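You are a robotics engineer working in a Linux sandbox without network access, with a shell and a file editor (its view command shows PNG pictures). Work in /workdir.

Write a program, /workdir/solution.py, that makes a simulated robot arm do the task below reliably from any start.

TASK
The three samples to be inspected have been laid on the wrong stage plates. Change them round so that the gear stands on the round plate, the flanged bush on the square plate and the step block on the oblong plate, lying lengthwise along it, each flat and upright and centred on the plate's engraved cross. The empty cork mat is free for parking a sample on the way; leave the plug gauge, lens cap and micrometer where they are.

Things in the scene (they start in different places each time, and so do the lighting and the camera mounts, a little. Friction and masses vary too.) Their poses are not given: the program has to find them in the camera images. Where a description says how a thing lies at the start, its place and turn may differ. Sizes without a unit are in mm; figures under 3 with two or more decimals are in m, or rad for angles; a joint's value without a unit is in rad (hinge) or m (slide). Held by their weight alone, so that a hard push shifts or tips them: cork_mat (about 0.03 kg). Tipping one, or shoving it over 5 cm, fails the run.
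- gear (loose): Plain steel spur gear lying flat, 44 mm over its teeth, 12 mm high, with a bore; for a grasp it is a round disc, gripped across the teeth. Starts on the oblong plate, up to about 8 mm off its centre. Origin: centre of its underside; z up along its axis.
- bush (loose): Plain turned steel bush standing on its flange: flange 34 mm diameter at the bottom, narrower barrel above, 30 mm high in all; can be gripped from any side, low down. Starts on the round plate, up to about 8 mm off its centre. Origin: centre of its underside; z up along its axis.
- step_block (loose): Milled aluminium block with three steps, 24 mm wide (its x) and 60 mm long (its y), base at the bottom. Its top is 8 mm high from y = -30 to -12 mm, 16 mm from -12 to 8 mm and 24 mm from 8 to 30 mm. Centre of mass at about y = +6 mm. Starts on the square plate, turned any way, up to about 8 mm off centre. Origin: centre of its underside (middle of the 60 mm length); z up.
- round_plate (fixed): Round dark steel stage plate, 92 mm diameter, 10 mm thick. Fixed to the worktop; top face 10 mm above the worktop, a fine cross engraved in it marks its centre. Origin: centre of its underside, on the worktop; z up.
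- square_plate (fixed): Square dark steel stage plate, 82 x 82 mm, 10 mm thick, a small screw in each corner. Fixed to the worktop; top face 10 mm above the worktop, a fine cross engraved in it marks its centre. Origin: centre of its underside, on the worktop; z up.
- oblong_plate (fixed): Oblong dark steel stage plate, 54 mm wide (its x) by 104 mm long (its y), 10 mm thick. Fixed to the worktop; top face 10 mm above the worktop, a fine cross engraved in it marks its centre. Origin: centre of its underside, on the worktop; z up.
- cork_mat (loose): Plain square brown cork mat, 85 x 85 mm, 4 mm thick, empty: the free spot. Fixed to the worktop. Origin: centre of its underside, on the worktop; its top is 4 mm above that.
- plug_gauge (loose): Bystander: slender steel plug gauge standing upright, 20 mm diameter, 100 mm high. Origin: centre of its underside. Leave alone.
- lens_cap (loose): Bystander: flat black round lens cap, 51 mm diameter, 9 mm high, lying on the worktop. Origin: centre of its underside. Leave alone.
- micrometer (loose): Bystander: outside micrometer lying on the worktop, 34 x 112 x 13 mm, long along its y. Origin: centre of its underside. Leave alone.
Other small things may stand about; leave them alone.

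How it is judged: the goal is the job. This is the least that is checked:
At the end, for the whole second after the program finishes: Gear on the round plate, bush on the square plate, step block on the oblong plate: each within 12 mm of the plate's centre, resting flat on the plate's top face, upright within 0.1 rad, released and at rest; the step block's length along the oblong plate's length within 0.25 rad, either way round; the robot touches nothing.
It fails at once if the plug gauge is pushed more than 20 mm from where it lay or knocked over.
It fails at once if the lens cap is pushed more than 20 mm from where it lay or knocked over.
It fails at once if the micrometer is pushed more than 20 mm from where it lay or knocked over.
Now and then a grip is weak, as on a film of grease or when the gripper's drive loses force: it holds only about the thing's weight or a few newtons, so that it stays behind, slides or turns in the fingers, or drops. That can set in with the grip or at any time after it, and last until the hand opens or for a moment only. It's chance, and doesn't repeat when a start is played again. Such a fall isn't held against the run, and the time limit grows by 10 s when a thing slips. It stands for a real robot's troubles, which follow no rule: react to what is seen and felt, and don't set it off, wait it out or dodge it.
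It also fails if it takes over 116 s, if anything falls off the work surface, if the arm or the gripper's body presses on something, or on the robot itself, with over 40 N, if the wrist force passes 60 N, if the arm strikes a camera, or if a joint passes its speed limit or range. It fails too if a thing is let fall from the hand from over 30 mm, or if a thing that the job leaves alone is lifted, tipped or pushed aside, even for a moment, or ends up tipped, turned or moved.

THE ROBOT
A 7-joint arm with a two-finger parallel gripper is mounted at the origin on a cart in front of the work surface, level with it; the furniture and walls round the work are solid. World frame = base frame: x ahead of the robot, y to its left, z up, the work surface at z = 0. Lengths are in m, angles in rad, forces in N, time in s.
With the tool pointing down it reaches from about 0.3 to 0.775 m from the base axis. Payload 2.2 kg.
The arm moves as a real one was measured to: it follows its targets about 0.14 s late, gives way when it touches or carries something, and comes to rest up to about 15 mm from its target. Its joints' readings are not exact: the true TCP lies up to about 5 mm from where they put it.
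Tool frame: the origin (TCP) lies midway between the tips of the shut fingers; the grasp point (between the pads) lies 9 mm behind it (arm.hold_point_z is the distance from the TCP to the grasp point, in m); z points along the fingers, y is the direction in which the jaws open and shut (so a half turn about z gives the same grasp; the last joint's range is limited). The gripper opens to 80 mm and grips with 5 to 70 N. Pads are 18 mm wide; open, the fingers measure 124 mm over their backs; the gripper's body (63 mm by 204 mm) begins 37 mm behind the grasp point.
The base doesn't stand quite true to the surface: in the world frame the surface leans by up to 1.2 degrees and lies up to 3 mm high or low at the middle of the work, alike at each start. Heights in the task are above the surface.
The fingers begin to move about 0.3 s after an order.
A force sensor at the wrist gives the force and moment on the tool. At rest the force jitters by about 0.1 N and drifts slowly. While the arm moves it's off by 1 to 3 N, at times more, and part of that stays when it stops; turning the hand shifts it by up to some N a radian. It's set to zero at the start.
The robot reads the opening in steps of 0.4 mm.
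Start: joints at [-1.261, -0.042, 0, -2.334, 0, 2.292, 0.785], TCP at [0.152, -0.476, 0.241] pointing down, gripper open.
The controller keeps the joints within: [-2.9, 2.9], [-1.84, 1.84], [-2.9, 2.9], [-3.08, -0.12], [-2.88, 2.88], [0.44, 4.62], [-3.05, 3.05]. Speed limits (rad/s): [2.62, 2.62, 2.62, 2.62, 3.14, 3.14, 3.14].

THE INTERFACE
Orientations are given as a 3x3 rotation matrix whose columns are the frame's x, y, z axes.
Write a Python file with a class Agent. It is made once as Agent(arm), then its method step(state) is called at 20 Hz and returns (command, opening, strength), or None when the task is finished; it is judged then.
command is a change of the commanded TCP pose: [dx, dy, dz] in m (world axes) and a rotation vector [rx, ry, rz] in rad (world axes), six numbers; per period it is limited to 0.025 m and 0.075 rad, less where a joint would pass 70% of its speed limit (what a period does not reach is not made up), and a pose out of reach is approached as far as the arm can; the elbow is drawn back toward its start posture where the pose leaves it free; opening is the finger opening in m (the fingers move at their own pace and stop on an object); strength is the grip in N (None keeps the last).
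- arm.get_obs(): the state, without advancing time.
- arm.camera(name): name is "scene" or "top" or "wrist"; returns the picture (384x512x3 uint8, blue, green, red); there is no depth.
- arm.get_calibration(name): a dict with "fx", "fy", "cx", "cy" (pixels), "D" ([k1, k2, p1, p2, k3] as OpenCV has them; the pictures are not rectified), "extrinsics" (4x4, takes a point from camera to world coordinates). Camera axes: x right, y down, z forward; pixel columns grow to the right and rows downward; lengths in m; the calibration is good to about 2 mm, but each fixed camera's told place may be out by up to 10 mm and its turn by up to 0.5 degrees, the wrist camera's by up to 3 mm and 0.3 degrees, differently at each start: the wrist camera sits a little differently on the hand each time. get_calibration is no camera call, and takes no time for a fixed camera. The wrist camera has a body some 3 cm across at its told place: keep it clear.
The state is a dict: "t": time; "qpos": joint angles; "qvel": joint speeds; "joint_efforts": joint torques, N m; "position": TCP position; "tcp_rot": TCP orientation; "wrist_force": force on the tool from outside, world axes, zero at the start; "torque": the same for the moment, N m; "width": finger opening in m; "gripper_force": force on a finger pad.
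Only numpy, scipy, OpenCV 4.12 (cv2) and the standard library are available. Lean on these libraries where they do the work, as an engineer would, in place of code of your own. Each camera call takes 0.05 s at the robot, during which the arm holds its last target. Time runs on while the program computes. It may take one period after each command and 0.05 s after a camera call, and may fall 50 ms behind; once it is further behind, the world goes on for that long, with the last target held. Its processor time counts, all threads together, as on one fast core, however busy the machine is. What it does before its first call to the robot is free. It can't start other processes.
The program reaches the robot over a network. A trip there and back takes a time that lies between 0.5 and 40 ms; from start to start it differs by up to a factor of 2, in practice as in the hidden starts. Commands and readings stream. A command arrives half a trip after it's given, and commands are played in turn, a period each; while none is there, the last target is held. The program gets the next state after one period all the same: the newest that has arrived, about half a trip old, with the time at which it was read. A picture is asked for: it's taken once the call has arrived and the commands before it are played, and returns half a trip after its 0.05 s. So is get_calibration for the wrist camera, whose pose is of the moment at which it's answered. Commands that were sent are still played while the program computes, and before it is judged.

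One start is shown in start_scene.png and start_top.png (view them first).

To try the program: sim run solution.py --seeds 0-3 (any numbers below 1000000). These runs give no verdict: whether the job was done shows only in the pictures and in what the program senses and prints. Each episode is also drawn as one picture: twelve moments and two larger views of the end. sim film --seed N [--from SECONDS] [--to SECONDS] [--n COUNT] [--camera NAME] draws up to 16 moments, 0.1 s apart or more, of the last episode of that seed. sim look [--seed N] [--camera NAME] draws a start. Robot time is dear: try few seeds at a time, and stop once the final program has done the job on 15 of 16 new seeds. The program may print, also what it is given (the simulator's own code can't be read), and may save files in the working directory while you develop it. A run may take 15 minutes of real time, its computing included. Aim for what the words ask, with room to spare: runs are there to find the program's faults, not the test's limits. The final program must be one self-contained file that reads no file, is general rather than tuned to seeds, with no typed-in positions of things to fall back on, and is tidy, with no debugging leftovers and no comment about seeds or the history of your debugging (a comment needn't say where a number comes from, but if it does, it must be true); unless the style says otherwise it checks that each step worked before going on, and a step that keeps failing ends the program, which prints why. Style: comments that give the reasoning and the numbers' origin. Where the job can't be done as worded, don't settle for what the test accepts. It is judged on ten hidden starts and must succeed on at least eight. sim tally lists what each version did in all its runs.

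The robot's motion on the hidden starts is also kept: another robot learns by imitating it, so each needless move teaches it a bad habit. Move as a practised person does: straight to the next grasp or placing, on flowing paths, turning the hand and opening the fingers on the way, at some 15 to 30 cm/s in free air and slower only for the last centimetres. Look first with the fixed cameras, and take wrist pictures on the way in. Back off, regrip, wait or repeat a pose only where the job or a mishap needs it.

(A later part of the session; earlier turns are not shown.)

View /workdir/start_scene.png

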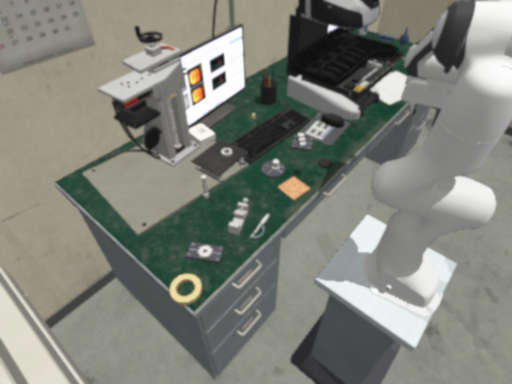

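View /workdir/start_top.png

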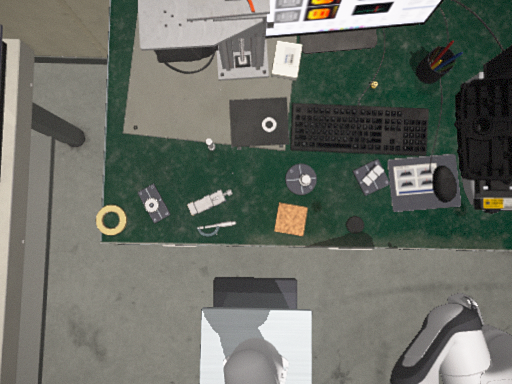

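```bash
cd /workdir && wc -l solution.py && sed -n 1,520p solution.py
```

```bash
cd /workdir && sed -n 520,1100p solution.py
```

```bash
cd /workdir && cat dbg_tail.py; cat edlib.py; cat drop_tail.py; ls; sim tally
```

```text
1292 solution.py
"""Change three samples round on their stage plates.

The plates form a cycle, so one sample has to be parked and four moves are the
least that will do. The gear is the one parked: it is flat and cannot topple.

The fixed cameras give the layout to a centimetre or two. Wrist pictures taken
on the way in give each plate and sample to about a millimetre, in the frame of
the arm's own readings, so the error of those readings drops out. The hand casts
hard shadows in which a sample is no brighter than a lit plate, so things are
found by fitting their edges rather than by thresholds.

Units are m, rad, N and s. A thing's pose is (x, y, z, yaw). Sizes come from the
task description unless marked as measured.
"""
from collections import namedtuple
from functools import cached_property
from itertools import product

import cv2
import numpy as np
from scipy.optimize import linear_sum_assignment
from scipy.spatial import ConvexHull
from scipy.spatial.transform import Rotation

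cv2.setNumThreads(1)  # processor time counts for all threads together

DT = 0.05
MOVES = (("gear", "mat"), ("block", "oblong"), ("bush", "square"), ("gear", "round"))
STARTS_ON = {"gear": "oblong", "block": "square", "bush": "round"}
ATTEMPTS = 7  # grasps for one move; a fall can take four to put right

# Stands (plates and mat): length, width, thickness. Their yaw is along the length.
STANDS = {"round": (0.092, 0.092, 0.010), "square": (0.082, 0.082, 0.010),
          "oblong": (0.104, 0.054, 0.010), "mat": (0.085, 0.085, 0.004)}
# The worktop's lean, the same at each start, as z = a x + b y + c: measured with
# the wrist camera. Every stand that is seen corrects it further.
LEAN = (0.0068, 0.0169, 0.0003)
GAUGE_HEIGHT, GAUGE_RADIUS = 0.100, 0.010
CLUTTER_HEIGHT = 0.042  # assumed for all other things; the vise measures just under this
STAGE_HEIGHT = 0.068    # measured: the raised measuring stage at the back, with its ring
HEADROOM = 0.012        # kept over obstacles: the arm strays some 8 mm in height as it crosses

GRIP_FORCE = 30.0   # the samples weigh 1 to 2 N; well inside the gripper's 5 to 70 N
JAW_SLACK = 0.022   # opening beyond the sample: 11 mm a side, twice the arm's sway
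TOUCH_FORCE = 3.5   # above the sensor's wander of 1 to 3 N while the arm moves
CRUISE, TURN_RATE = 0.27, 1.25  # the turn stays under the command limit of 1.5 rad/s
HOVER = 0.075       # fingertips above a stand when the wrist camera looks at it
# A placing worse than this is done again: under half of the 12 mm and 0.25 rad allowed.
PLACE_TOLERANCE, YAW_TOLERANCE = 0.005, 0.10
STAND_SCORE = 0.25  # measured: a stand's edge fit scores 0.35 to 0.65
# Measured likeness: 0.7 to 1 for a sample, up to 0.6 for an empty plate, and up to
# 0.76 for a toppled block taken as upright. Hence the least that will do where
# the sample is expected, the least in a search, and enough to look no further.
LIKENESS, FOUND_LIKENESS, SURE_LIKENESS = 0.55, 0.7, 0.8
YAW_STEPS = np.array([-0.14, 0, 0.14])  # round a yaw that is roughly known

# One match of a sample in a picture; `merit` ranks rival matches.
Sighting = namedtuple("Sighting", "merit likeness rest pose")


class Failure(Exception):
    """The job cannot go on."""


class Mishap(Exception):
    """This attempt at a move went wrong, and another may follow."""


class WeakGrip(Exception):
    """The grip gave way while the sample was still over the place it came from."""


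# ---------------------------------------------------------------- geometry

def rot_z(angle):
    c, s = np.cos(angle), np.sin(angle)
    return np.array([[c, -s, 0], [s, c, 0], [0, 0, 1]])


def rot_xy(angle):
    return rot_z(angle)[:2, :2]


def wrap(angle, period=2 * np.pi):
    return (angle + period / 2) % period - period / 2


def norm(vectors):
    return np.linalg.norm(vectors, axis=-1)


def lattice(*axes):
    return np.stack(np.meshgrid(*axes, indexing="ij"), -1).reshape(-1, len(axes)).astype(float)


def box(x0, x1, width, height):
    return lattice((x0, x1), (-width / 2, width / 2), (0, height))


def cylinder(radius, z0, z1, sides=40):
    angles = np.arange(sides) * 2 * np.pi / sides
    return np.array([(radius * np.cos(a), radius * np.sin(a), z) for a in angles for z in (z0, z1)])


def outside(stand, xy, yaw):
    """How far points, given from a stand's centre, lie outside its outline."""
    half = np.array(STANDS[stand][:2]) / 2
    if stand == "round":
        return norm(xy) - half[0]
    return (np.abs(xy @ rot_xy(yaw)) - half).max(-1)


def tool_matrix(state):
    matrix = np.eye(4)
    matrix[:3, :3], matrix[:3, 3] = state["tcp_rot"], state["position"]
    return matrix


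class Shape:
    """A solid made of convex parts, kept as points every 3 mm along its edges."""

    def __init__(self, parts, turns, roughness=0.0):
        self.parts = parts
        self.turns = turns          # whether its yaw shows
        self.roughness = roughness  # how far the true outline strays from the model
        self.height = np.ptp(np.vstack(parts)[:, 2])
        self.planes, rows = [], []
        for part in parts:
            hull = ConvexHull(part)
            self.planes.append(np.unique(hull.equations.round(8), axis=0))
            for i, k in product(range(len(hull.simplices)), range(3)):
                j = hull.neighbors[i, k]
                n1, n2 = hull.equations[[i, j], :3]
                if j < i or n1 @ n2 > 0.9999:  # seen already, or a diagonal of a flat face
                    continue
                a, b = part[np.delete(hull.simplices[i], k)]
                count = max(1, round(norm(b - a) / 0.003))
                rows += [(a + (b - a) * (m + 0.5) / count, (b - a) / norm(b - a), n1, n2)
                         for m in range(count)]
        self.points, self.tangents, self.n1, self.n2 = np.moveaxis(np.array(rows), 1, 0)
        self.seam = sum((self.points @ p[:, :3].T + p[:, 3]).max(1) < 1e-5 for p in self.planes) > 1

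    def edges(self, view, pose, creases):
        """Visible edge points (own frame), picture normals, and which points border a wall.

        A normal points to the brighter side. On the silhouette that is the
        solid; on a crease it is the face that looks more nearly up, since the
        lights are overhead. A wall gets little light and may well be darker
        than the ground beside it.
        """
        turn = rot_z(pose[3])
        sight = (view.eye - pose[:3]) @ turn - self.points
        see1, see2 = (self.n1 * sight).sum(1) > 0, (self.n2 * sight).sum(1) > 0
        rise = self.n1[:, 2] - self.n2[:, 2]
        first = np.where(see1 & see2, rise > 0, see1)[:, None]
        lit, other = np.where(first, self.n1, self.n2), np.where(first, self.n2, self.n1)
        keep = (see1 != see2) | (creases & see1 & see2 & (np.abs(rise) > 0.5))
        keep &= ~self.seam | (lit[:, 2] > 0.5)
        points, tangents, sight, lit, other = (
            a[keep] for a in (self.points, self.tangents, sight, lit, other))
        free = np.ones(len(points), bool)
        for planes in self.planes if len(self.planes) > 1 else ():
            # A point is hidden if its line of sight runs through a part.
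            gap, rate = points @ planes[:, :3].T + planes[:, 3], sight @ planes[:, :3].T + 1e-12
            enter = np.where(rate < 0, -gap / rate, 0).max(1).clip(0)
            leave = np.where(rate > 0, -gap / rate, 1).min(1)
            free &= (leave - enter) * norm(sight) < 0.001
        inward = lit * (lit * other).sum(1, keepdims=True) - other
        here, along, into = (view.project((points + 1e-4 * d)[free] @ turn.T + pose[:3])
                             for d in (0, tangents, inward))
        normals = (along - here)[:, ::-1] * (1, -1)
        normals *= (np.sign((normals * (into - here)).sum(1)) / (norm(normals) + 1e-12))[:, None]
        return points[free], normals, lit[free, 2] < 0.5


# A stand's origin is the centre of its top face, a sample's that of its underside.
STAND_SHAPES = {name: Shape([cylinder(a / 2, -h, 0, 96) if name == "round" else box(-a / 2, a / 2, b, -h)],
                            turns=name != "round") for name, (a, b, h) in STANDS.items()}
# Measured in wrist pictures: the gear's teeth run from 18 to 22 mm radius, and
# the bush has a 24 mm barrel on a flange about 6 mm thick.
GEAR = [cylinder(0.020, 0, 0.012)]
BUSH = [cylinder(0.017, 0, 0.006), cylinder(0.012, 0.006, 0.030)]
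BLOCK = [box(-0.030, -0.012, 0.024, 0.008), box(-0.012, 0.008, 0.024, 0.016), box(0.008, 0.030, 0.024, 0.024)]


class Grip:
    """A way to hold a sample."""

    def __init__(self, width, tips, shift=0.0, yaw=0.0, cost=0.0):
        self.width = width  # across the jaws
        self.tips = tips    # height of the fingertips above the ground
        self.shift = shift  # grasp point along the sample's x
        self.yaw = yaw      # of the hand, from the sample's x
        self.cost = cost    # reluctance to use it, in the planner's units (about seconds)
        self.opening = min(0.080, width + JAW_SLACK)


class Rest(Shape):
    """A way in which a sample can lie, with the grips that suit it.

    A toppled sample is turned by `angles` (degrees about the fixed x, y and z)
    so that tipping its +x upward brings it nearer to upright, and its point
    `grasp` lies over the origin.
    """

    def __init__(self, parts, grips, turns, angles=(0, 0, 0), grasp=(0, 0, 0), roughness=0.0):
        turn = Rotation.from_euler("xyz", angles, degrees=True)
        parts = [turn.apply(part) for part in parts]
        self.foot = -np.r_[turn.apply(grasp)[:2], np.vstack(parts)[:, 2].min()]  # centre of its base
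        super().__init__([part + self.foot for part in parts], turns, roughness)
        self.grips, self.upright = grips, not any(angles)
        # A half turn is a rare fall, and from above looks much like no fall at all.
        self.handicap = 0.15 if angles[1] >= 180 else 0.0
        self.corners = np.vstack(self.parts)
        self.half = np.abs(self.corners[:, :2]).max(0) + roughness


# Upright comes first. The bush is held just above its flange, where the jaws were
# measured to stop at 30 mm. The block is held across its width at its centre of
# mass, so that even a weak grip has no moment to bear, and by its ends only where
# the hand would otherwise meet something. The others are how a fall can leave
# them; the angles are those of the flat sides of their convex hulls.
RESTS = {
    "gear": [Rest(GEAR, [Grip(0.044, 0.0035)], turns=False, roughness=0.002)],
    "bush": [Rest(BUSH, [Grip(0.030, 0.0075)], turns=False),
             Rest(BUSH, [Grip(0.031, 0.006)], True, (0, 100, 0), grasp=(0, 0, 0.013)),  # on its side
             Rest(BUSH, [Grip(0.032, 0.010)], False, (0, 180, 0))],                     # on its head
    "block": [Rest(BLOCK, [Grip(0.024, 0.005, shift=0.006), Grip(0.060, 0.0025, yaw=np.pi / 2, cost=8.0)], True),
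              Rest(BLOCK, [Grip(0.060, 0.012)], True, (90, 0, 90), grasp=(0, 0, 0.007)),    # on one side
              Rest(BLOCK, [Grip(0.060, 0.012)], True, (-90, 0, -90), grasp=(0, 0, 0.007)),  # on the other
              Rest(BLOCK, [Grip(0.024, 0.022)], True, (0, 90, 0), grasp=(0, 0, 0.009)),     # on its high end
              Rest(BLOCK, [Grip(0.063, 0.005)], True, (0, 202, 90), grasp=(0, 0, 0.012))]}  # on its steps


# ------------------------------------------------------------------ vision

CELL = 0.002


class Grid:
    """A horizontal raster of points, onto which pictures are rectified."""

    def __init__(self, low, high):
        self.xy = np.dstack(np.meshgrid(*(np.arange(a, b + CELL / 2, CELL) for a, b in zip(low, high)),
                                        indexing="ij"))

    @classmethod
    def around(cls, centre, reach):
        return cls(np.subtract(centre, reach), np.add(centre, reach))

    def peaks(self, score, count, gap):
        """The best few (place, score) pairs that lie at least `gap` apart."""
        score, found = score.astype(np.float32), []
        for _ in range(count):
            _, best, _, (column, row) = cv2.minMaxLoc(score)
            found.append((self.xy[row, column], best))
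            cv2.circle(score, (column, row), round(gap / CELL), -1e9, -1)
        return found


# The strip of worktop that the tool can reach pointing down.
WORK = Grid((0.28, -0.56), (0.74, 0.56))


class View:
    """A picture with the camera that took it."""

    def __init__(self, image, calibration, pose=None):
        self.image, self.calibration = image, calibration
        self.pose = np.array(calibration["extrinsics"] if pose is None else pose, float)
        self.eye = self.pose[:3, 3]
        self.clear = np.ones(image.shape[:2], np.uint8)  # 0 where the hand is in the way

    @cached_property
    def sheen(self):
        return sheen(self.image)

    def project(self, points):
        """World points to pixels. Of the distortion terms only k1 is non-zero here."""
        c = self.calibration
        p = (points - self.eye) @ self.pose[:3, :3]
        xy = p[..., :2] / np.maximum(p[..., 2:], 1e-3)
        r2 = np.minimum(xy[..., :1] ** 2 + xy[..., 1:] ** 2, 3.0)
        return xy * (1 + c["D"][0] * r2) * (c["fx"], c["fy"]) + (c["cx"], c["cy"])

    def plan(self, grid, z):
        """The picture as seen straight from above, true to scale at height z."""
        pixels = self.project(np.dstack([grid.xy, np.full(grid.xy.shape[:2], z)]))
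        return cv2.remap(self.image, pixels.astype(np.float32), None, cv2.INTER_LINEAR)


def not_green(image):
    """0 on the worktop, 1 off it. A ratio of colours, so shadows do not show."""
    b, g, r = cv2.split(image.astype(np.float32))
    # Measured: the ratio is near 0 on grey things and mostly over 0.2 on the worktop.
    return np.clip((0.17 - (g - (r + b) / 2) / (g + 10)) / 0.10, 0, 1)


def corkness(image):
    b, g, r = cv2.split(image.astype(np.float32))
    return np.clip(((r - b) / (r + 10) - 0.2) / 0.15, 0, 1) * (r > g)


def steelness(image):
    return not_green(image) * (1 - corkness(image))


def whiteness(image):
    b, g, r = cv2.split(image)
    return cv2.min(b, cv2.min(g, r)).astype(np.float32)


def brightness(image):
    """On a log scale an edge makes the same step in light and in shadow."""
    return cv2.log(whiteness(image) + 10)


def sheen(image):
    """Brightness with cork marked down, as lit cork would outshine a shaded sample."""
    return brightness(image) - 0.7 * corkness(image)


def redness(image):
    """Shows the mat's true edge, which its glow hides from the colour ratios."""
    return cv2.log(image[..., 2].astype(np.float32) + 10)


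def contrast(feature, pixels, normals, reach, unsure=False):
    """Mean step of a feature across edge points, capped so that no few points decide.

    Where the sign of the step is `unsure`, either counts, but for less.
    """
    inner, outer = (cv2.remap(feature, (pixels + side * reach * normals).astype(np.float32), None,
                              cv2.INTER_LINEAR, borderMode=cv2.BORDER_REPLICATE) for side in (1, -1))
    step = (inner - outer) / (np.abs(inner - outer) + 0.5)
    return np.where(unsure, np.maximum(0.6 * step, -0.3 * step), step).mean(-1)


def fit(view, feature, shape, guess, span, yaws, stand=False):
    """Score and pose of a shape within `span` of a guess: a grid search, then hill climbing.

    A stand's height is fitted too, from its apparent size; a sample's is the guess's.
    """
    pixel = norm(view.eye - guess[:3]) / view.calibration["fx"]
    step = max(0.002, span / 8)
    levels = []
    for size, blur in ((step, 0.75 * step), (step / 2, step / 2), (0.0006, 0.0009), (0.0002, 0.0)):
        reach = max(1.0, max(blur, shape.roughness) / pixel)
        levels.append((size, reach, cv2.GaussianBlur(feature, (0, 0), 0.6 * reach)))

    _, reach, image = levels[0]
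    side = np.arange(-span, span + step / 2, step)
    shifts = lattice(side, side, [0], [0])
    poses, scores = [], []
    for yaw in yaws:
        pose = np.r_[guess[:3], yaw]
        points, normals, wall = (a[::2] for a in shape.edges(view, pose, not stand))
        pixels = view.project(points @ rot_z(yaw).T + (pose + shifts)[:, None, :3])
        poses.append(pose + shifts)
        scores.append(contrast(image, pixels, normals, reach, wall & (not stand)))
    poses, scores = np.vstack(poses), np.hstack(scores)

    unit = (0, -1, 1)
    moves = lattice(unit, unit, unit if stand else [0], unit if shape.turns else [0])

    def climb(pose):
        for size, reach, image in levels[1:]:
            points, normals, wall = shape.edges(view, pose, not stand)
            # Height is varied along the line of sight, where it changes only the apparent size.
            sight = (view.eye - pose[:3]) / (view.eye[2] - pose[2])
            steps = size * moves @ np.array([[1, 0, 0, 0], [0, 1, 0, 0], [*(3 * sight), 0], [0, 0, 0, 25]])
            for _ in range(4):
                trials = pose + steps
                turns = Rotation.from_euler("z", -trials[:, 3:]).as_matrix()
                pixels = view.project(points @ turns + trials[:, None, :3])
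                results = contrast(image, pixels, normals, reach, wall & (not stand))
                pose = trials[results.argmax()]
                if results.argmax() == 0:
                    break
        return float(results.max()), pose

    # The block's parallel edges give rival peaks, so several distinct ones are climbed.
    found = []
    for _ in range(4 if shape.turns and not stand else 1):
        start = poses[scores.argmax()]
        found.append(climb(start))
        scores[(norm((poses - start)[:, :2]) < 2.2 * step) & (np.abs(wrap(poses[:, 3] - start[3])) < 0.5)] = -1
    return max(found, key=lambda f: f[0])


def likeness(view, feature, shape, pose):
    """Share of a fitted outline that is a real edge with bare metal inside.

    The fit's own score can be earned by one or two strong edges of anything;
    this cannot.
    """
    points, normals, wall = shape.edges(view, pose, creases=False)
    pixels = view.project(points @ rot_z(pose[3]).T + pose[:3])
    scale = view.calibration["fx"] / norm(view.eye - pose[:3])
    reach = 0.0015 + shape.roughness

    def at(image, depth):
        """A picture's values `depth` inside the outline."""
        where = pixels + depth * scale * normals
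        return cv2.remap(image, where[None].astype(np.float32), None, cv2.INTER_LINEAR)

    # Where one part hides another there is metal on both sides: that is no outline.
    solid = np.zeros_like(view.clear)
    for part in shape.parts:
        corners = view.project(part @ rot_z(pose[3]).T + pose[:3]).round().astype(np.int32)
        cv2.fillConvexPoly(solid, cv2.convexHull(corners), 1)
    weight = np.where(wall, 0.4, 1.0) * (at(solid, -reach) == 0)
    metal = (steelness(at(view.image, reach)) > 0.5) & (at(view.clear, reach) > 0)
    # Two depths, so that a line of an engraved cross does not pass for a bright face.
    step = np.minimum(at(feature, reach), at(feature, reach + 0.002)) - at(feature, -reach)
    good = metal & (np.where(wall, np.abs(step), step) > 0.12)
    return float((good * weight).sum() / max(weight.sum(), 1))


def spot_contrast(plan, radius, inner, outer):
    """Mean within `radius` of each cell, less the mean of a ring round it."""
    r = norm(Grid.around((0, 0), outer).xy)
    disc, ring = r <= radius, (r >= inner) & (r <= outer)
    kernel = (disc / disc.sum() - ring / ring.sum()).astype(np.float32)
    return cv2.filter2D(plan, -1, kernel, borderType=cv2.BORDER_REPLICATE)


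def stencils(stand):
    """Templates, 6 degrees apart, that reward a stand's face and penalise a band outside it."""
    xy = Grid.around((0, 0), 0.068).xy
    period = {"round": 0.01, "oblong": np.pi}.get(stand, np.pi / 2)
    made = []
    for yaw in np.arange(0, period, np.radians(6)):
        d = outside(stand, xy, yaw)
        face, rim, halo = d < 0, (d < 0) & (d > -0.008), (d > 0) & (d < 0.008)
        made.append((yaw, (0.3 * face / face.sum() + 0.7 * rim / rim.sum()
                           - halo / halo.sum()).astype(np.float32)))
    return made


STENCILS = {stand: stencils(stand) for stand in STANDS}


def match_outline(stand, mask, grid):
    """Best (score, xy, yaw) of a stand's outline in a rectified mask."""
    found = []
    for yaw, stencil in STENCILS[stand]:
        _, score, _, (column, row) = cv2.minMaxLoc(cv2.matchTemplate(mask, stencil, cv2.TM_CCORR))
        found.append((score, grid.xy[row + len(stencil) // 2, column + len(stencil) // 2], yaw))
    return max(found, key=lambda f: f[0])


def find_stands(top):
    """Rough poses of the plates and the mat in the top picture."""
    plan, found = top.plan(WORK, 0.01), {}
    for names, colour, count in ((["mat"], corkness, 1), (["round", "square", "oblong"], steelness, 6)):
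        matches = []
        for xy, _ in WORK.peaks(spot_contrast(colour(plan), 0.030, 0.056, 0.068), count, 0.06):
            grid = Grid.around(xy, 0.088)
            mask = colour(top.plan(grid, 0.01))
            matches.append([match_outline(name, mask, grid) for name in names])
        scores = [[m[0] for m in row] for row in matches]
        for i, j in zip(*linear_sum_assignment(scores, maximize=True)):
            score, xy, yaw = matches[i][j]
            if score < 0.5:  # measured: the right outline scores 0.65 to 0.95
                raise Failure(f"no {names[j]} stand in the top picture")
            found[names[j]] = np.r_[xy, LEAN @ np.r_[xy, 1] + STANDS[names[j]][2], yaw]
    return found


def find_gauge(top, scene, allowed):
    """Where the plug gauge may be: a lone bright disc at its height in both fixed cameras."""
    def lone(view, radius):
        plan = cv2.GaussianBlur(whiteness(view.plan(WORK, GAUGE_HEIGHT)), (0, 0), 1.5)
        ring = np.abs(norm(Grid.around((0, 0), radius + CELL).xy) - radius) < 0.0015
        return (plan - cv2.dilate(plan, ring.astype(np.uint8))).clip(0)

    # The two cameras may disagree by some 25 mm.
    slack = cv2.getStructuringElement(cv2.MORPH_ELLIPSE, (25, 25))
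    peaks = WORK.peaks(np.sqrt(lone(top, 0.016) * cv2.dilate(lone(scene, 0.018), slack)) * allowed, 3, 0.03)
    return np.array([xy for xy, score in peaks if score >= 0.75 * peaks[0][1]])


# Two lines on which a black pad meets its grey finger, in the tool frame with y
# counted from the pad's face. Measured: their mean place in 24 wrist pictures,
# moved 1.5 mm in x so that a plate keeps its place when the hand turns over it.
PAD_LINES = 1e-3 * np.array([[(12.1, 6.6, -8.4), (12.1, 6.6, -22.0)],
                             [(12.1, 5.5, -22.1), (-4.5, 5.5, -22.1)]])


def find_mount_shift(view, opening):
    """How far the wrist camera sits from its told place, from where it sees the pads."""
    points, normals = [], []
    for side, line in product((-1, 1), PAD_LINES):
        a, b = (line + (0, opening / 2, 0)) * (1, side, 1)
        du, dv = view.project(b) - view.project(a)
        points += list(a + np.linspace(0.12, 0.88, 14)[:, None] * (b - a))
        normals += [side * np.array([dv, -du]) / np.hypot(du, dv)] * 14
    feature, shift = brightness(view.image), np.zeros(3)
    for step, count, reach in ((0.001, 4, 3.0), (0.0004, 3, 1.5), (0.0001, 3, 1.0)):
        trials = shift + lattice(*[np.arange(-count, count + 1) * step] * 3)
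        scores = contrast(cv2.GaussianBlur(feature, (0, 0), 0.6 * reach),
                          view.project(np.array(points) - trials[:, None]), np.array(normals), reach)
        shift = trials[scores.argmax()]
    # Measured: a true match scores over 0.5. Without one the told place is the best guess.
    return shift if scores.max() > 0.3 else np.zeros(3)


# --------------------------------------------------------------- the bench

def hand_boxes(opening, rest=None, grip=None):
    """The hand, and what it holds, as boxes: centre x, half x, half y, underside above the fingertips."""
    boxes = [(0, 0.010, opening / 2 + 0.014, 0.0),    # fingertips
             (0, 0.014, opening / 2 + 0.022, 0.015),  # fingers' backs
             (0, 0.032, 0.102, 0.046),                # body
             (0.045, 0.043, 0.022, 0.074)]            # wrist camera and its bracket
    if rest:
        half = np.abs(rot_xy(grip.yaw) @ rest.half)
        boxes.append((0, half[0] + grip.shift, half[1], -grip.tips))
    return np.array(boxes)
```

```text
    return np.array(boxes)


# A toppled sample is tipped by this much and let go on its edge. That is past
# the balance point (39 degrees for the block, 47 for the bush), so it falls onto
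# its base, while the hand's body, camera side up, still clears the plate.
TIP_ANGLE = np.radians(58)
# The hand at that angle: fingers, body, wrist, and the wrist's far end.
TIPPED_BOXES = np.array([(-0.015, 0.030, 0.062, -0.009), (-0.067, 0.045, 0.102, -0.003),
                         (-0.140, 0.040, 0.060, 0.017), (-0.220, 0.050, 0.090, 0.053)])


def opened(mask, size):
    """A mask without its features narrower than `size` cells."""
    return cv2.morphologyEx(mask.astype(np.uint8), cv2.MORPH_OPEN, np.ones((size, size), np.uint8))


def cells(mask):
    """Points 6 mm apart that cover a mask of the work strip."""
    return WORK.xy[::3, ::3][mask[::3, ::3] > 0]


class Bench:
    """What is known of where things are."""

    def __init__(self, top, scene):
        self.surveyed = find_stands(top)
        self.seen = {}    # stands as the wrist camera last saw them
        self.poses = {}   # samples that have been seen from close by, or handled
        self.rests = {name: rests[0] for name, rests in RESTS.items()}
        self.offsets = {}  # where the samples lay on their plates in the top picture
        feature = brightness(top.image)
        for sample, stand in STARTS_ON.items():
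            shape, under = self.rests[sample], self.surveyed[stand]
            # Which end of the block is high does not show from this far.
            yaws = np.arange(0, np.pi, 0.15) if shape.turns else [0]
            _, pose = fit(top, feature, shape, under, 0.012, yaws)
            self.offsets[sample] = np.r_[pose[:3] - under[:3], pose[3]]

        plan = top.plan(WORK, 0.02)
        off_stands = np.all([outside(name, WORK.xy - pose[:2], pose[3]) > 0.006
                             for name, pose in self.surveyed.items()], 0)
        self.gauge = find_gauge(top, scene, off_stands)
        self.clutter = cells(opened((not_green(plan) > 0.8) & off_stands, 3))
        # Most clutter is flat. What is bare metal and 16 mm or more across, like the vise, is not.
        self.bulky = cells(opened((steelness(plan) > 0.8) & (whiteness(plan) > 165) & off_stands, 8))
        # The measuring stage is a dark slab behind the plates. Measured grey levels:
        # stage 60 to 80, the low keyboard beside it under 46, its flat base over 120.
        raised = top.plan(WORK, STAGE_HEIGHT)
        grey = cv2.medianBlur(whiteness(raised).astype(np.uint8), 7)
        behind = WORK.xy[..., 0] > max(pose[0] for pose in self.surveyed.values()) + 0.03
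        slab = opened((not_green(raised) > 0.8) & (grey > 52) & (grey < 105) & behind & off_stands, 7)
        # It reaches the far edge of the survey, unlike the flat mouse pad of the same grey.
        labels = cv2.connectedComponents(slab)[1]
        self.stage = cells(np.isin(labels, labels[-1][labels[-1] > 0]))
        # How bright the scene is without the samples, for spotting one that was dropped.
        self.backdrop = np.where(off_stands, whiteness(plan), whiteness(plan).clip(0, 100))

    def correction(self, xy):
        """From the top camera's frame to the arm's, going by the nearest stands seen in both."""
        total, weights = np.zeros(xy.shape[:-1] + (3,)), 1e-6
        for name, pose in self.seen.items():
            weight = 1 / (norm(xy - pose[:2])[..., None] ** 2 + 1e-3)
            total, weights = total + weight * (pose - self.surveyed[name])[:3], weights + weight
        return total / weights

    def corrected(self, xy):
        return xy + self.correction(xy)[..., :2]

    def table(self, xy):
        return LEAN @ np.r_[xy, 1] + self.correction(xy)[2]

    def stand(self, name):
        pose = self.surveyed[name]
        return self.seen.get(name, pose + np.r_[self.correction(pose[:2]), 0])

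    def sample(self, name):
        return self.poses.get(name, self.stand(STARTS_ON[name]) * (1, 1, 1, 0) + self.offsets[name])

    def stand_under(self, xy):
        for name in STANDS:
            pose = self.stand(name)
            if outside(name, xy - pose[:2], pose[3]) < 0:
                return name
        return None

    def ground(self, xy):
        name = self.stand_under(xy)
        return self.stand(name)[2] if name else self.table(xy)

    @staticmethod
    def in_reach(xy):
        return 0.30 < norm(xy) < 0.72

    def was_vacant(self, xy, name):
        """False on another sample, and on anything bright that lay there from the start."""
        here = norm(WORK.xy - (xy - self.correction(xy)[:2])) < 0.010
        return (self.in_reach(xy) and here.any() and np.median(self.backdrop[here]) < 135
                and all(norm(self.sample(other)[:2] - xy) > 0.025 for other in set(STARTS_ON) - {name}))

    def obstacles(self, moved):
        """Rows of x, y, radius, height over the worktop to keep above, and weight of a near miss."""
        def rows(xy, *rest):
            return np.c_[xy, np.tile(rest, (len(xy), 1))]

        found = [rows(self.corrected(self.gauge), GAUGE_RADIUS, GAUGE_HEIGHT + HEADROOM, 30.0),
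                 rows(self.corrected(self.stage), 0.003, STAGE_HEIGHT + HEADROOM, 8.0),
                 rows(self.corrected(self.bulky), 0.004, CLUTTER_HEIGHT + HEADROOM, 6.0),
                 rows(self.corrected(self.clutter), 0.003, CLUTTER_HEIGHT + HEADROOM, 2.0)]
        for name in set(STARTS_ON) - {moved}:
            rest = self.rests[name]
            found.append(rows([self.sample(name)[:2]], rest.half.max(), 0.010 + rest.height + HEADROOM, 10.0))
        # The plates' rims matter when a dropped sample lies beside one.
        around = Grid.around((0, 0), 0.06).xy[::3, ::3]
        for name in STARTS_ON.values():
            pose = self.stand(name)
            rim = np.abs(outside(name, around, pose[3]) + 0.003) < 0.003
            found.append(rows(around[rim] + pose[:2], 0.0, STANDS[name][2], 2.0))
        return np.vstack(found)


def crowding(obstacles, boxes, places, height):
    """Cost of near misses for the hand at each of some (x, y, yaw), at a height over the worktop.

    It grows from nothing at 25 mm, beyond the sum of sway and survey errors, to
    the obstacle's full weight on touching.
    """
    places = np.atleast_2d(places)
    reach = np.hypot(np.abs(boxes[:, 0]) + boxes[:, 1], boxes[:, 2]).max() + 0.055
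    low, high = places[:, :2].min(0) - reach, places[:, :2].max(0) + reach
    obstacles = obstacles[((obstacles[:, :2] > low) & (obstacles[:, :2] < high)).all(1)]
    cost = np.zeros(len(places))
    cos, sin = np.cos(places[:, 2:]), np.sin(places[:, 2:])
    for centre, half_x, half_y, underside in boxes:
        near = obstacles[obstacles[:, 3] > height + underside]
        if len(near):
            dx, dy = near[:, 0] - places[:, :1], near[:, 1] - places[:, 1:2]
            x, y = np.abs(cos * dx + sin * dy - centre) - half_x, np.abs(cos * dy - sin * dx) - half_y
            gap = np.hypot(x.clip(0), y.clip(0)) + np.maximum(x, y).clip(None, 0) - near[:, 2]
            cost = np.maximum(cost, (near[:, 4] * (1 - gap / 0.025).clip(0) ** 2).max(1))
    return cost


def hand_yaws(xy, base=None):
    """Yaws the last joint can give at a place: all, or those a half turn apart from `base`."""
    yaws = np.arange(-4.5, 4.5, 0.15) if base is None else wrap(base) + np.pi * np.arange(-2, 3)
    # The last joint stands at 0.785 less this turn; keep it 0.35 inside its +-3.05.
    turn = yaws - np.arctan2(xy[1], xy[0])
    return yaws[np.abs(0.785 - turn) < 2.7]


# ------------------------------------------------------------------ motion

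def eased(t, duration):
    """Share of a move done at time t: steady speed between cosine ramps of 0.4 s."""
    ramp = min(0.4, duration / 2)

    def run_up(s):
        s = max(s, 0.0)
        return s / 2 - ramp / (2 * np.pi) * np.sin(np.pi * s / ramp) if s < ramp else s - ramp / 2

    return (run_up(t) - run_up(t - duration + ramp)) / (duration - ramp)


# The arm's links (a, d, twist; modified Denavit-Hartenberg). These are the Franka
# arm's, which reproduce the TCP readings to within a millimetre.
LINKS = ((0, 0.333, 0), (0, 0, -90), (0, 0.316, 90), (0.0825, 0, 90),
         (-0.0825, 0.384, -90), (0, 0, 90), (0.088, 0, 90))


def jacobian(state):
    frame, origin, axes, origins = np.eye(3), np.zeros(3), [], []
    for (a, d, twist), angle in zip(LINKS, state["qpos"]):
        frame = frame @ Rotation.from_euler("x", twist, degrees=True).as_matrix()
        origin = origin + frame @ (a, 0, d)
        frame = frame @ rot_z(angle)
        axes.append(frame[:, 2])
        origins.append(origin)
    return np.hstack([np.cross(axes, state["position"] - np.array(origins)), axes]).T


def attitude(pose):
    return Rotation.from_euler("ZYX", pose[3:])


class Motion:
    """Makes a smooth reference pose and keeps the arm on it.

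    Poses are (x, y, z, yaw, pitch, roll). Level moves and turns are glides that
    add up when they overlap, and the height follows a goal of its own, so
    lifting, crossing, correcting and lowering flow into one another.
    """

    # Measured: the readings follow a command spread over about these delays.
    LAGS = np.linspace(0.13, 0.29, 9)
    # Fitted to logged moves: how far each joint trails its target through friction
    # (rad), and how much later than that common delay it follows (s).
    DRAG = np.array([0.0, 0.005, 0.0, 0.008, 0.009, 0.003, 0.0])
    EXTRA_LAG = np.array([-0.02, 0.06, -0.01, 0.055, 0.08, 0.12, 0.0])

    def __init__(self, state):
        self.state = state
        rot = state["tcp_rot"]
        self.ref = np.r_[state["position"], np.arctan2(rot[1, 0], rot[0, 0]), 0, 0]
        self.goal = self.ref.copy()
        self.glides = []
        self.climb, self.climb_limit = 0.0, 0.2
        self.times, self.sent = [-1.0], [self.ref.copy()]
        self.direction, self.lead = np.zeros(7), np.zeros(6)
        # What error the lead leaves is learnt and taken off the commands, except
        # along axes held by contact.
        self.offset, self.learning = np.zeros(6), np.ones(6)
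        self.opening = 0.080

    def now(self):
        angles = Rotation.from_matrix(self.state["tcp_rot"] * (1, -1, -1)).as_euler("ZYX")
        return np.r_[self.state["position"], self.ref[3:] + wrap(angles - self.ref[3:])]

    def expected(self):
        """Where a frictionless arm would be by now."""
        return np.mean([self.sent[i - 1] for i in np.searchsorted(self.times, self.state["t"] - self.LAGS)], 0)

    def heading_for(self):
        """Where the arm will stop if no more commands come."""
        return self.now() + self.sent[-1] - self.expected()

    def glide(self, xy, yaw, duration, bow=(0.0, 0.0), pitch=0.0):
        change = np.r_[xy, self.goal[2], yaw, pitch, 0] - self.goal
        self.goal += change
        self.glides.append([change, np.r_[bow, 0, 0, 0, 0], 0.0, duration])

    def time_left(self):
        return max((duration - t for _, _, t, duration in self.glides), default=0.0)

    def rise_to(self, z, speed=0.2):
        self.goal[2], self.climb_limit = z, speed

    def hold_height(self, back_off=0.0):
        self.ref[2] += back_off
        self.rise_to(self.ref[2])
        self.climb = 0.0

    def settle_at(self, z):
        """Leave the command where it is, and from now on learn the offset toward height z."""
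        self.offset[2] += z - self.ref[2]
        self.hold_height(z - self.ref[2])

    def brake(self):
        """Give up the glides under way and come to a smooth stop."""
        speed = self._advance_glides() / DT
        self.glides, self.goal = [], np.r_[self.ref[:2], self.goal[2], self.ref[3:]]
        # The second half of a 0.6 s glide starts at this speed and covers 0.15 s of it.
        self.glides.append([0.3 * speed, np.zeros(6), 0.3, 0.6])
        self.goal += 0.15 * speed

    def _advance_glides(self):
        step = np.zeros(6)
        for glide in self.glides:
            change, bow, t, duration = glide
            a, b = eased(t, duration), eased(t + DT, duration)
            step += change * (b - a) + 4 * bow * (b * (1 - b) - a * (1 - a))
            glide[2] += DT
        self.glides = [glide for glide in self.glides if glide[2] < glide[3]]
        return step

    def _lead_for(self, before):
        """How far ahead to command so that all joints arrive together, as a tool twist.

        Without it the tool sways some 10 mm sideways whenever it turns from
        crossing to lowering.
        """
        matrix = jacobian(self.state)
        twist = np.r_[(self.ref - before)[:3], (attitude(self.ref) * attitude(before).inv()).as_rotvec()]
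        joint_step = np.linalg.pinv(matrix) @ twist
        self.direction = np.clip(self.direction + joint_step / 0.004, -1, 1)
        return matrix @ (self.DRAG * self.direction + self.EXTRA_LAG * joint_step / DT)

    def tick(self):
        """The command for the next period."""
        before = self.ref.copy()
        self.ref += self._advance_glides()
        # The height speeds up at 0.7 m/s^2 and plans to slow at half that, so as not to overshoot.
        gap = self.goal[2] - self.ref[2]
        wanted = np.sign(gap) * min(self.climb_limit, np.sqrt(0.7 * abs(gap)), abs(gap) / DT)
        self.climb += np.clip(wanted - self.climb, -0.7 * DT, 0.7 * DT)
        self.ref[2] += self.climb * DT

        self.offset += 0.2 * self.learning * (self.now() - self.expected() - self.offset)
        # The offset also takes up what the controller cuts from a command, but has to stay bounded.
        limit = np.array([0.05] * 3 + [0.4] * 3)
        self.offset = self.offset.clip(-limit, limit)
        last, target = self.sent[-1], self.ref - self.offset
        self.times.append(self.state["t"])
        self.sent.append(target)
        lead_step = 0.7 * (self._lead_for(before) - self.lead)
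        self.lead += lead_step
        command = np.r_[(target - last)[:3], (attitude(target) * attitude(last).inv()).as_rotvec()]
        return command + lead_step, self.opening, GRIP_FORCE


# ----------------------------------------------------------------- the job

class Agent:
    """Runs the job as a generator that yields one command a period."""

    def __init__(self, arm):
        self.arm = arm
        self.motion = self.bench = self.job = None
        self.wrist = self.mount = None
        self.held_width = None  # set while a sample is carried
        self.lifted_from = None  # set until that sample has left its place
        self.lost = set()       # samples whose place is only a guess

    def step(self, state):
        if self.job is None:
            self.motion, self.job = Motion(state), self.run()
        self.motion.state = state
        return next(self.job, None)

    def say(self, text):
        print(f"{self.motion.state['t']:5.1f} s  {text}")

    def run(self):
        try:
            self.survey()
            for sample, stand in MOVES:
                yield from self.move(sample, stand)
            outcome = "done: all three samples checked on their plates"
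        except Failure as failure:
            outcome = f"giving up: {failure}"
        yield from self.wait(0.5)  # lets the last lift run out
        self.say(outcome)

    def move(self, sample, stand):
        for _ in range(ATTEMPTS):
            try:
                if sample in self.lost:
                    yield from self.search(sample)
                grip, hold = yield from self.pick(sample, stand)
                if self.bench.rests[sample].upright:
                    yield from self.guarded(sample, hold, self.carry(sample, stand, grip, hold))
                    yield from self.release_and_check(sample, stand, grip, hold)
                    return
                yield from self.guarded(sample, hold, self.set_upright(sample, grip, hold))
            except Mishap as mishap:
                self.say(f"{sample}: {mishap}")
        raise Failure(f"the {sample} did not get onto the {stand} stand in {ATTEMPTS} attempts")

    # Looking

    def fixed_view(self, name):
        return View(self.arm.camera(name), self.arm.get_calibration(name))

    def survey(self):
        top, scene = self.fixed_view("top"), self.fixed_view("scene")
        state, self.wrist = self.motion.state, self.arm.get_calibration("wrist")
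        self.mount = np.linalg.inv(tool_matrix(state)) @ self.wrist["extrinsics"]
        view = View(self.arm.camera("wrist"), self.wrist, self.mount)
        self.mount[:3, 3] += find_mount_shift(view, state["width"])
        self.bench = Bench(top, scene)

    def wrist_view(self):
        """A picture taken on the move, with the camera's pose at the exposure."""
        before = self.arm.get_obs()
        image = self.arm.camera("wrist")
        after = self.motion.state = self.arm.get_obs()
        # Measured: the exposure lies 0.05 s before the reading that follows the call.
        share = np.clip(1 - 0.05 / max(after["t"] - before["t"], 1e-3), 0, 1)
        tool = (1 - share) * tool_matrix(before) + share * tool_matrix(after)
        tool[:3, :3] = Rotation.from_matrix(tool[:3, :3]).as_matrix()
        view = View(image, self.wrist, tool @ self.mount)
        # Each finger fills the picture from its tip to the lower corner on its side.
        tips = np.array([(0.009, side * after["width"] / 2, 0) for side in (-1, 1)])
        (left, row), (right, _) = view.project(tips @ tool[:3, :3].T + tool[:3, 3]).astype(int)
        view.clear[row:, :left] = view.clear[row:, right:] = 0
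        return view

    def see_stand(self, view, name):
        """Update a stand's pose from a wrist picture; False if it does not show."""
        bench = self.bench
        guess, known = bench.stand(name), name in bench.seen
        feature = (redness if name == "mat" else not_green)(view.image)
        # The fixed camera's errors add up to some 25 mm; a stand seen before can be a few mm off.
        score, pose = fit(view, feature, STAND_SHAPES[name], guess, 0.006 if known else 0.028,
                          [guess[3]], stand=True)
        if score < STAND_SCORE or abs(pose[2] - guess[2]) > (0.004 if known else 0.010):
            return False
        bench.seen[name] = pose
        return True

    def see_sample(self, view, rest, guess, span, yaws):
        """The best match near a guess for a sample lying in a given way."""
        score, pose = fit(view, view.sheen, rest, guess, span, yaws if rest.turns else [0])
        ground = self.bench.ground(pose[:2])
        if abs(ground - pose[2]) > 0.002:  # it lies on something else than the guess did
            score, pose = fit(view, view.sheen, rest, np.r_[pose[:2], ground, 0], 0.008, [pose[3]])
        match = likeness(view, view.sheen, rest, pose)
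        return Sighting(match + score - rest.handicap, match, rest, pose)

    def identify(self, view, name, xy, span):
        """The best match near a place for a sample lying in any way."""
        guess, yaws = np.r_[xy, self.bench.ground(xy), 0], np.arange(0, 2 * np.pi, 0.28)
        return max((self.see_sample(view, rest, guess, span, yaws) for rest in RESTS[name]),
                   key=lambda sighting: sighting.merit)

    def scan(self, view, name, spot):
        """Look for a lost sample in a wrist picture, from a spot outward; None if it is not there."""
        bench, best = self.bench, None
        tiles = lattice(*[np.arange(-2, 3) * 0.04] * 2)
        for xy in spot + tiles[np.argsort(norm(tiles))]:
            if steelness(view.plan(Grid.around(xy, 0.02), 0.015)).mean() < 0.15 or not bench.in_reach(xy):
                continue
            seen = self.identify(view, name, xy, 0.024)
            if seen.likeness > LIKENESS:  # centred on the find, every way of lying gets a fair trial
                seen = self.identify(view, name, seen.pose[:2], 0.016)
            if seen.likeness < FOUND_LIKENESS or not bench.was_vacant(seen.pose[:2], name):
                continue
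            if best is None or seen.merit > best.merit:
                best = seen
            if best.likeness > SURE_LIKENESS:
                break
        return best

    def newcomer(self, name):
        """The place in a fresh top picture that has brightened most since the start."""
        bench = self.bench
        plan = self.fixed_view("top").plan(WORK, 0.02)
        gain = whiteness(plan) * steelness(plan) - cv2.dilate(bench.backdrop, np.ones((3, 3), np.uint8))
        for xy, _ in WORK.peaks(cv2.blur(gain.clip(0), (11, 11)), 6, 0.04):
            if bench.was_vacant(bench.corrected(xy), name):
                return bench.corrected(xy)
        raise Failure(f"the {name} is nowhere in the top picture")

    def search(self, name):
        """Find a lost sample: from above where it was lost, failing that with the top camera."""
        motion, bench = self.motion, self.bench
        motion.opening = 0.080
        spot = bench.sample(name)[:2]
        for last_chance in (False, True):
            if abs(motion.goal[4]) > 0.1:  # it was lost while being tipped
                motion.rise_to(bench.table(spot) + 0.095)
                yield from self.tilt(0.0)
            yield from self.travel(name, spot, self.nearest_yaw(spot), [0.095, 0.125], hand_boxes(0.080))
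            yield from self.await_fingers(0.070)
            yield from self.wait(0.2)
            seen = self.scan(self.wrist_view(), name, spot)
            if seen is not None:
                bench.poses[name], bench.rests[name] = seen.pose, seen.rest
                self.say(f"{name} found again, {'upright' if seen.rest.upright else 'toppled'}")
                self.lost.discard(name)
                return
            if not last_chance:
                home = motion.sent[0]  # the start pose is clear of the top camera's view
                yield from self.travel(name, home[:2], home[3], [home[2]], hand_boxes(0.080))
                spot = self.newcomer(name)
        raise Failure(f"the {name} is not to be found")

    # Planning

    def nearest_yaw(self, xy):
        yaws = hand_yaws(xy)
        return np.clip(self.motion.goal[3], yaws[0], yaws[-1])

    def poses_for(self, name, grip, pose, obstacles):
        """Hand places (x, y, yaw) that hold a sample at a pose, and the crowding of each."""
        yaws = hand_yaws(pose, pose[3] + grip.yaw if self.bench.rests[name].turns else None)
        places = np.c_[np.tile(pose[:2], (len(yaws), 1)), yaws]
        boxes = hand_boxes(grip.opening)
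        boxes[:, 1] += grip.shift  # the grasp point may lie either side of the middle
        height = pose[2] - self.bench.table(pose[:2]) + grip.tips
        return places, crowding(obstacles, boxes, places, height)

    def choose_grasp(self, name, stand):
        """The grip and hand yaw with most room and least turning, here and at the stand."""
        obstacles, options = self.bench.obstacles(name), []
        rest, pose = self.bench.rests[name], self.bench.sample(name)
        for grip in rest.grips:
            picks, pick_cost = self.poses_for(name, grip, pose, obstacles)
            if rest.upright:
                puts, put_cost = self.poses_for(name, grip, self.bench.stand(stand), obstacles)
                onward = (put_cost + 0.5 * np.abs(puts[:, 2] - picks[:, 2:])).min(1)
            else:  # held the wrong way round it cannot be tipped, and takes one more grasp
                onward = 6.0 * rest.turns * (np.cos(picks[:, 2] - pose[3]) < 0)
            cost = grip.cost + pick_cost + 0.55 * np.abs(picks[:, 2] - self.motion.goal[3]) + onward
            options.append((cost.min(), grip, picks[cost.argmin(), 2]))
        return min(options, key=lambda option: option[0])[1:]

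    def choose_tipping_place(self, name):
        """The empty stand and the hand yaw with most room for the tipped hand."""
        bench, obstacles, options = self.bench, self.bench.obstacles(name), []
        taken = {bench.stand_under(bench.sample(other)[:2]) for other in set(STARTS_ON) - {name}}
        for stand in [s for s in STARTS_ON.values() if s not in taken]:
            xy = bench.stand(stand)[:2]
            # With the fingers pointing to the robot's left, the arm keeps clear of the
            # worktop, of its last joint's limit, and of the wrist's singular straight pose.
            yaws = np.arctan2(xy[1], xy[0]) + np.arange(1.2, 2.2, 0.15)
            # So large a shape nearly always covers some flat clutter, which must not mask the rest.
            places, weighty = np.c_[np.tile(xy, (len(yaws), 1)), yaws], obstacles[:, 4] > 2.0
            cost = (crowding(obstacles[weighty], TIPPED_BOXES, places, 0.022)
                    + 0.25 * crowding(obstacles[~weighty], TIPPED_BOXES, places, 0.022))
            # The wrist must not be over the tall things beyond the edge of the survey.
            wrist = xy - 0.25 * np.c_[np.cos(yaws), np.sin(yaws)]
            cost += 20.0 * ((wrist[:, 0] > 0.66) | (wrist[:, 1] < -0.48))
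            cost += 0.3 * np.abs(yaws - self.motion.goal[3]) + 2.0 * norm(xy - self.motion.goal[:2])
            options.append((cost.min(), stand, yaws[cost.argmin()]))
        return min(options)[1:]

    def choose_route(self, name, xy, yaw, heights, boxes):
        """The lowest, straightest way across that leaves room: its height and its sideways bow."""
        start = self.motion.goal[[0, 1, 3]]
        change = np.r_[xy, yaw] - start
        sideways = np.array([-change[1], change[0]]) / max(norm(change[:2]), 0.15)
        share = np.linspace(0, 1, 25)[:, None]
        obstacles, best = self.bench.obstacles(name), (np.inf,)
        for height, bow in product(heights, (0, 0.04, -0.04)):
            cost = 12 * height + 12 * abs(bow)
            if cost < best[0]:
                path = start + share * change + 4 * share * (1 - share) * np.r_[bow * sideways, 0]
                cost += crowding(obstacles, boxes, path, height).max()
                if cost < best[0]:
                    best = (cost, height, bow * sideways)
        return best[1:]

    # Moving

    def tick(self):
        """One period, watching the grip if a sample is carried."""
        yield self.motion.tick()
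        if self.held_width is None:
            return
        state = self.motion.state
        if state["width"] < self.held_width - 0.010:
            self.held_width = None
            raise Mishap("it slipped out of the fingers")
        if self.lifted_from is not None:
            if norm(state["position"][:2] - self.lifted_from[:2]) > 0.012:
                self.lifted_from = None
            elif state["gripper_force"] < 0.5 * GRIP_FORCE:
                raise WeakGrip

    def await_fingers(self, width):
        for _ in range(round(2 / DT)):
            if self.motion.state["width"] > width:
                return
            yield from self.tick()
        raise Failure("the fingers do not open")

    def wait(self, seconds):
        for _ in range(round(seconds / DT)):
            yield from self.tick()

    def travel(self, name, xy, yaw, heights, boxes, early=0.0):
        """Lift and cross to a place in one sweep, returning `early` seconds before it ends."""
        motion = self.motion
        height, bow = self.choose_route(name, xy, yaw, heights, boxes)
        z = height + max(self.bench.table(xy), self.bench.table(motion.goal[:2]))
        distance = norm(xy - motion.goal[:2]) + norm(bow)
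        duration = 0.4 + max(distance / CRUISE, abs(yaw - motion.goal[3]) / TURN_RATE, 0.2)
        motion.learning[:] = 1
        # A climb comes first; a drop in height is spread over the way.
        drop = motion.ref[2] - z
        motion.rise_to(z, 0.2 if drop < 0.01 else drop / (duration - 0.3))
        while motion.ref[2] < z - 0.018:
            yield from self.tick()
        motion.glide(xy, yaw, duration, bow)
        while motion.time_left() > early:
            yield from self.tick()

    def tilt(self, pitch):
        """Pitch the hand in place, slowly, since the whole arm has to swing round for it."""
        motion = self.motion
        motion.glide(motion.goal[:2], motion.goal[3], 0.4 + abs(pitch - motion.goal[4]) / 0.6, pitch=pitch)
        while motion.time_left() > 0.3:
            yield from self.tick()

    def lower(self, z, ledge, tolerance, beyond=0.0):
        """Go down to height z, ever slower, and up to `beyond` further; True on touching.

        The hand stays `ledge` above z until it is within `tolerance` of its
        place. The stop is timed on the readings, as the joints stick and slip.
        """
```

```text

import pickle,time
np.set_printoptions(suppress=True)
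ALL={**STAND_SHAPES,**{f'{k}{i}':r for k,v in RESTS.items() for i,r in enumerate(v)}}
_fit=fit; FITS=[]; PICS=[]; LOG=[]; SAID=[]
def fit(view,feature,shape,guess,span,yaws,stand=False):
    r=_fit(view,feature,shape,guess,span,yaws,stand)
    nm=[k for k,v in ALL.items() if v is shape] or ['other']
    FITS.append((len(PICS)-1,nm[0],guess.copy(),r))
    if PICS and stand: print(f'        fit {nm[0]} {r[0]:.2f} d={np.round((r[1]-guess)*1e3,1)} z {r[1][2]*1e3:.1f}')
    return r
_A=Agent
class Agent(_A):
    def wrist_view(s):
        v=super().wrist_view(); PICS.append((s.motion.state['t'],v.image,v.calibration,v.pose)); return v
    def see_sample(s,v,n,g,*a):
        r=super().see_sample(v,n,g,*a)
        if a[0]==0.012: print(f'        see {r.likeness:.2f} d={np.round((r.pose-g)[:3]*1e3,1)}')
        return r
    def identify(s,v,n,*a):
        r=super().identify(v,n,*a); print(f'        ident {n} {RESTS[n].index(r.rest)} {r.likeness:.2f} {r.merit:.2f} {np.round(r.pose*1e3)}'); return r
    def choose_route(s,*a):
        r=super().choose_route(*a); s.say(f'   route {np.round(a[1],3)} yaw {a[2]:.2f} h {r[0]:.3f} bow {np.round(r[1],2)}'); return r
    def lower(s,z,*a,**k):
        r=yield from super().lower(z,*a,**k); m=s.motion
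        s.say(f'   lowered touch={r} dz={1e3*(m.now()[2]-z):.1f} err={np.round((m.now()-m.goal)[[0,1,3,4,5]]*1e3,1)}'); return r
    def pick(s,*a):
        r=yield from super().pick(*a); s.say(f'   hold {np.round(r[1][:3]*1e3,1)} w={s.held_width*1e3:.1f}'); return r
    def step(s,st):
        r=super().step(st); LOG.append((st,s.motion.ref.copy(),s.motion.offset.copy(),s.motion.opening))
        if r is None:
            f=f'/workdir/data/run_{time.time_ns()%10**13}.pkl'; print(f)
            b=s.bench; pickle.dump((LOG,PICS,FITS,b.surveyed,b.seen,{k:v for k,v in b.__dict__.items() if k!='rests'}),open(f,'wb'))
        return r
s=open('solution.py').read()
def rep(a,b,n=1):
    global s
    assert s.count(a)==n,(a,s.count(a))
    s=s.replace(a,b)
def between(a,b,new):
    global s
    i=s.index(a); j=s.index(b,i); s=s[:i]+new+s[j:]
def save(): open('solution.py','w').write(s)

import random
_B=Agent
class Agent(_B):
    """Test only: opens the fingers once for each sample somewhere along the carry."""
    dropped=(); drop=0; cur=None
    def carry(s,name,stand,grip,hold):
        if name not in s.dropped and name in WHICH:
            s.cur=(name,s.motion.now()[:2],norm(s.bench.stand(stand)[:2]-s.motion.now()[:2])*random.uniform(0.1,0.45))
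        yield from super().carry(name,stand,grip,hold)
    def step(s,st):
        r=super().step(st)
        if r is None: return r
        if s.cur and s.held_width and norm(st['position'][:2]-s.cur[1])>s.cur[2]:
            s.dropped+=(s.cur[0],); s.cur=None; s.drop=3; s.w=s.held_width; s.say('TEST DROP at %s'%st['position'].round(3))
        if s.drop: s.drop-=1; return r[0],s.w+0.006,r[2]
        return r
WHICH=('block','bush')
common.py
data
dbg.py
dbg_tail.py
drop.py
drop_tail.py
ed1.py
ed2.py
ed3.py
ed4.py
ed5.py
ed6.py
ed7.py
ed8.py
edlib.py
m.png
m0.png
m1.png
m2.png
mot.py
old
p2_tail.py
p3_tail.py
p4_tail.py
pics
probe.log
probe.py
probe2.py
probe3.py
probe4.py
q.py
r.log
raw.py
show.py
solution.py
start_scene.png
start_top.png
t1.py
t10.py
t11.py
t12.py
t13.py
t14.py
t15.py
t16.py
t17.py
t2.py
t3.py
t4.py
t5.py
t6.py
t7.py
t8.py
t9.py
vis.py
vis2.py
version 1, probe.py: 2 runs, on seeds 0-1; peak wrist force 0 N, highest fall 0 mm, largest shift of a thing to be left alone 4 mm
version 2, probe.py: 22 runs, on seeds 2-23; peak wrist force 0 N, highest fall 0 mm, largest shift of a thing to be left alone 5 mm
version 3, probe2.py: 3 runs, on seeds 0-2; peak wrist force 2 N, highest fall 0 mm, largest shift of a thing to be left alone 4 mm
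version 4, probe3.py: 3 runs, on seeds 1-3; peak wrist force 10 N, highest fall 0 mm, largest shift of a thing to be left alone 4 mm
version 5, dbg.py: 3 runs, on seeds 0-2; peak wrist force 29 N, highest fall 21 mm, largest shift of a thing to be left alone 7 mm
version 6, probe4.py: 1 runs, on seeds 3; peak wrist force 20 N, highest fall 0 mm, largest shift of a thing to be left alone 4 mm
version 7, dbg.py: 4 runs, on seeds 3-6; peak wrist force 12 N, highest fall 0 mm, largest shift of a thing to be left alone 4 mm
version 8, dbg.py: 6 runs, on seeds 6-11; peak wrist force 16 N, highest fall 0 mm, largest shift of a thing to be left alone 4 mm
version 9, drop.py: 2 runs, on seeds 12-13; peak wrist force 12 N, highest fall 54 mm, largest shift of a thing to be left alone 8 mm
version 10, drop.py: 3 runs, on seeds 12-14; peak wrist force 20 N, highest fall 75 mm, largest shift of a thing to be left alone 4 mm
version 11, drop.py: 4 runs, on seeds 14-17; peak wrist force 29 N, highest fall 47 mm, largest shift of a thing to be left alone 4 mm
The program as it stands hasn't run.
```

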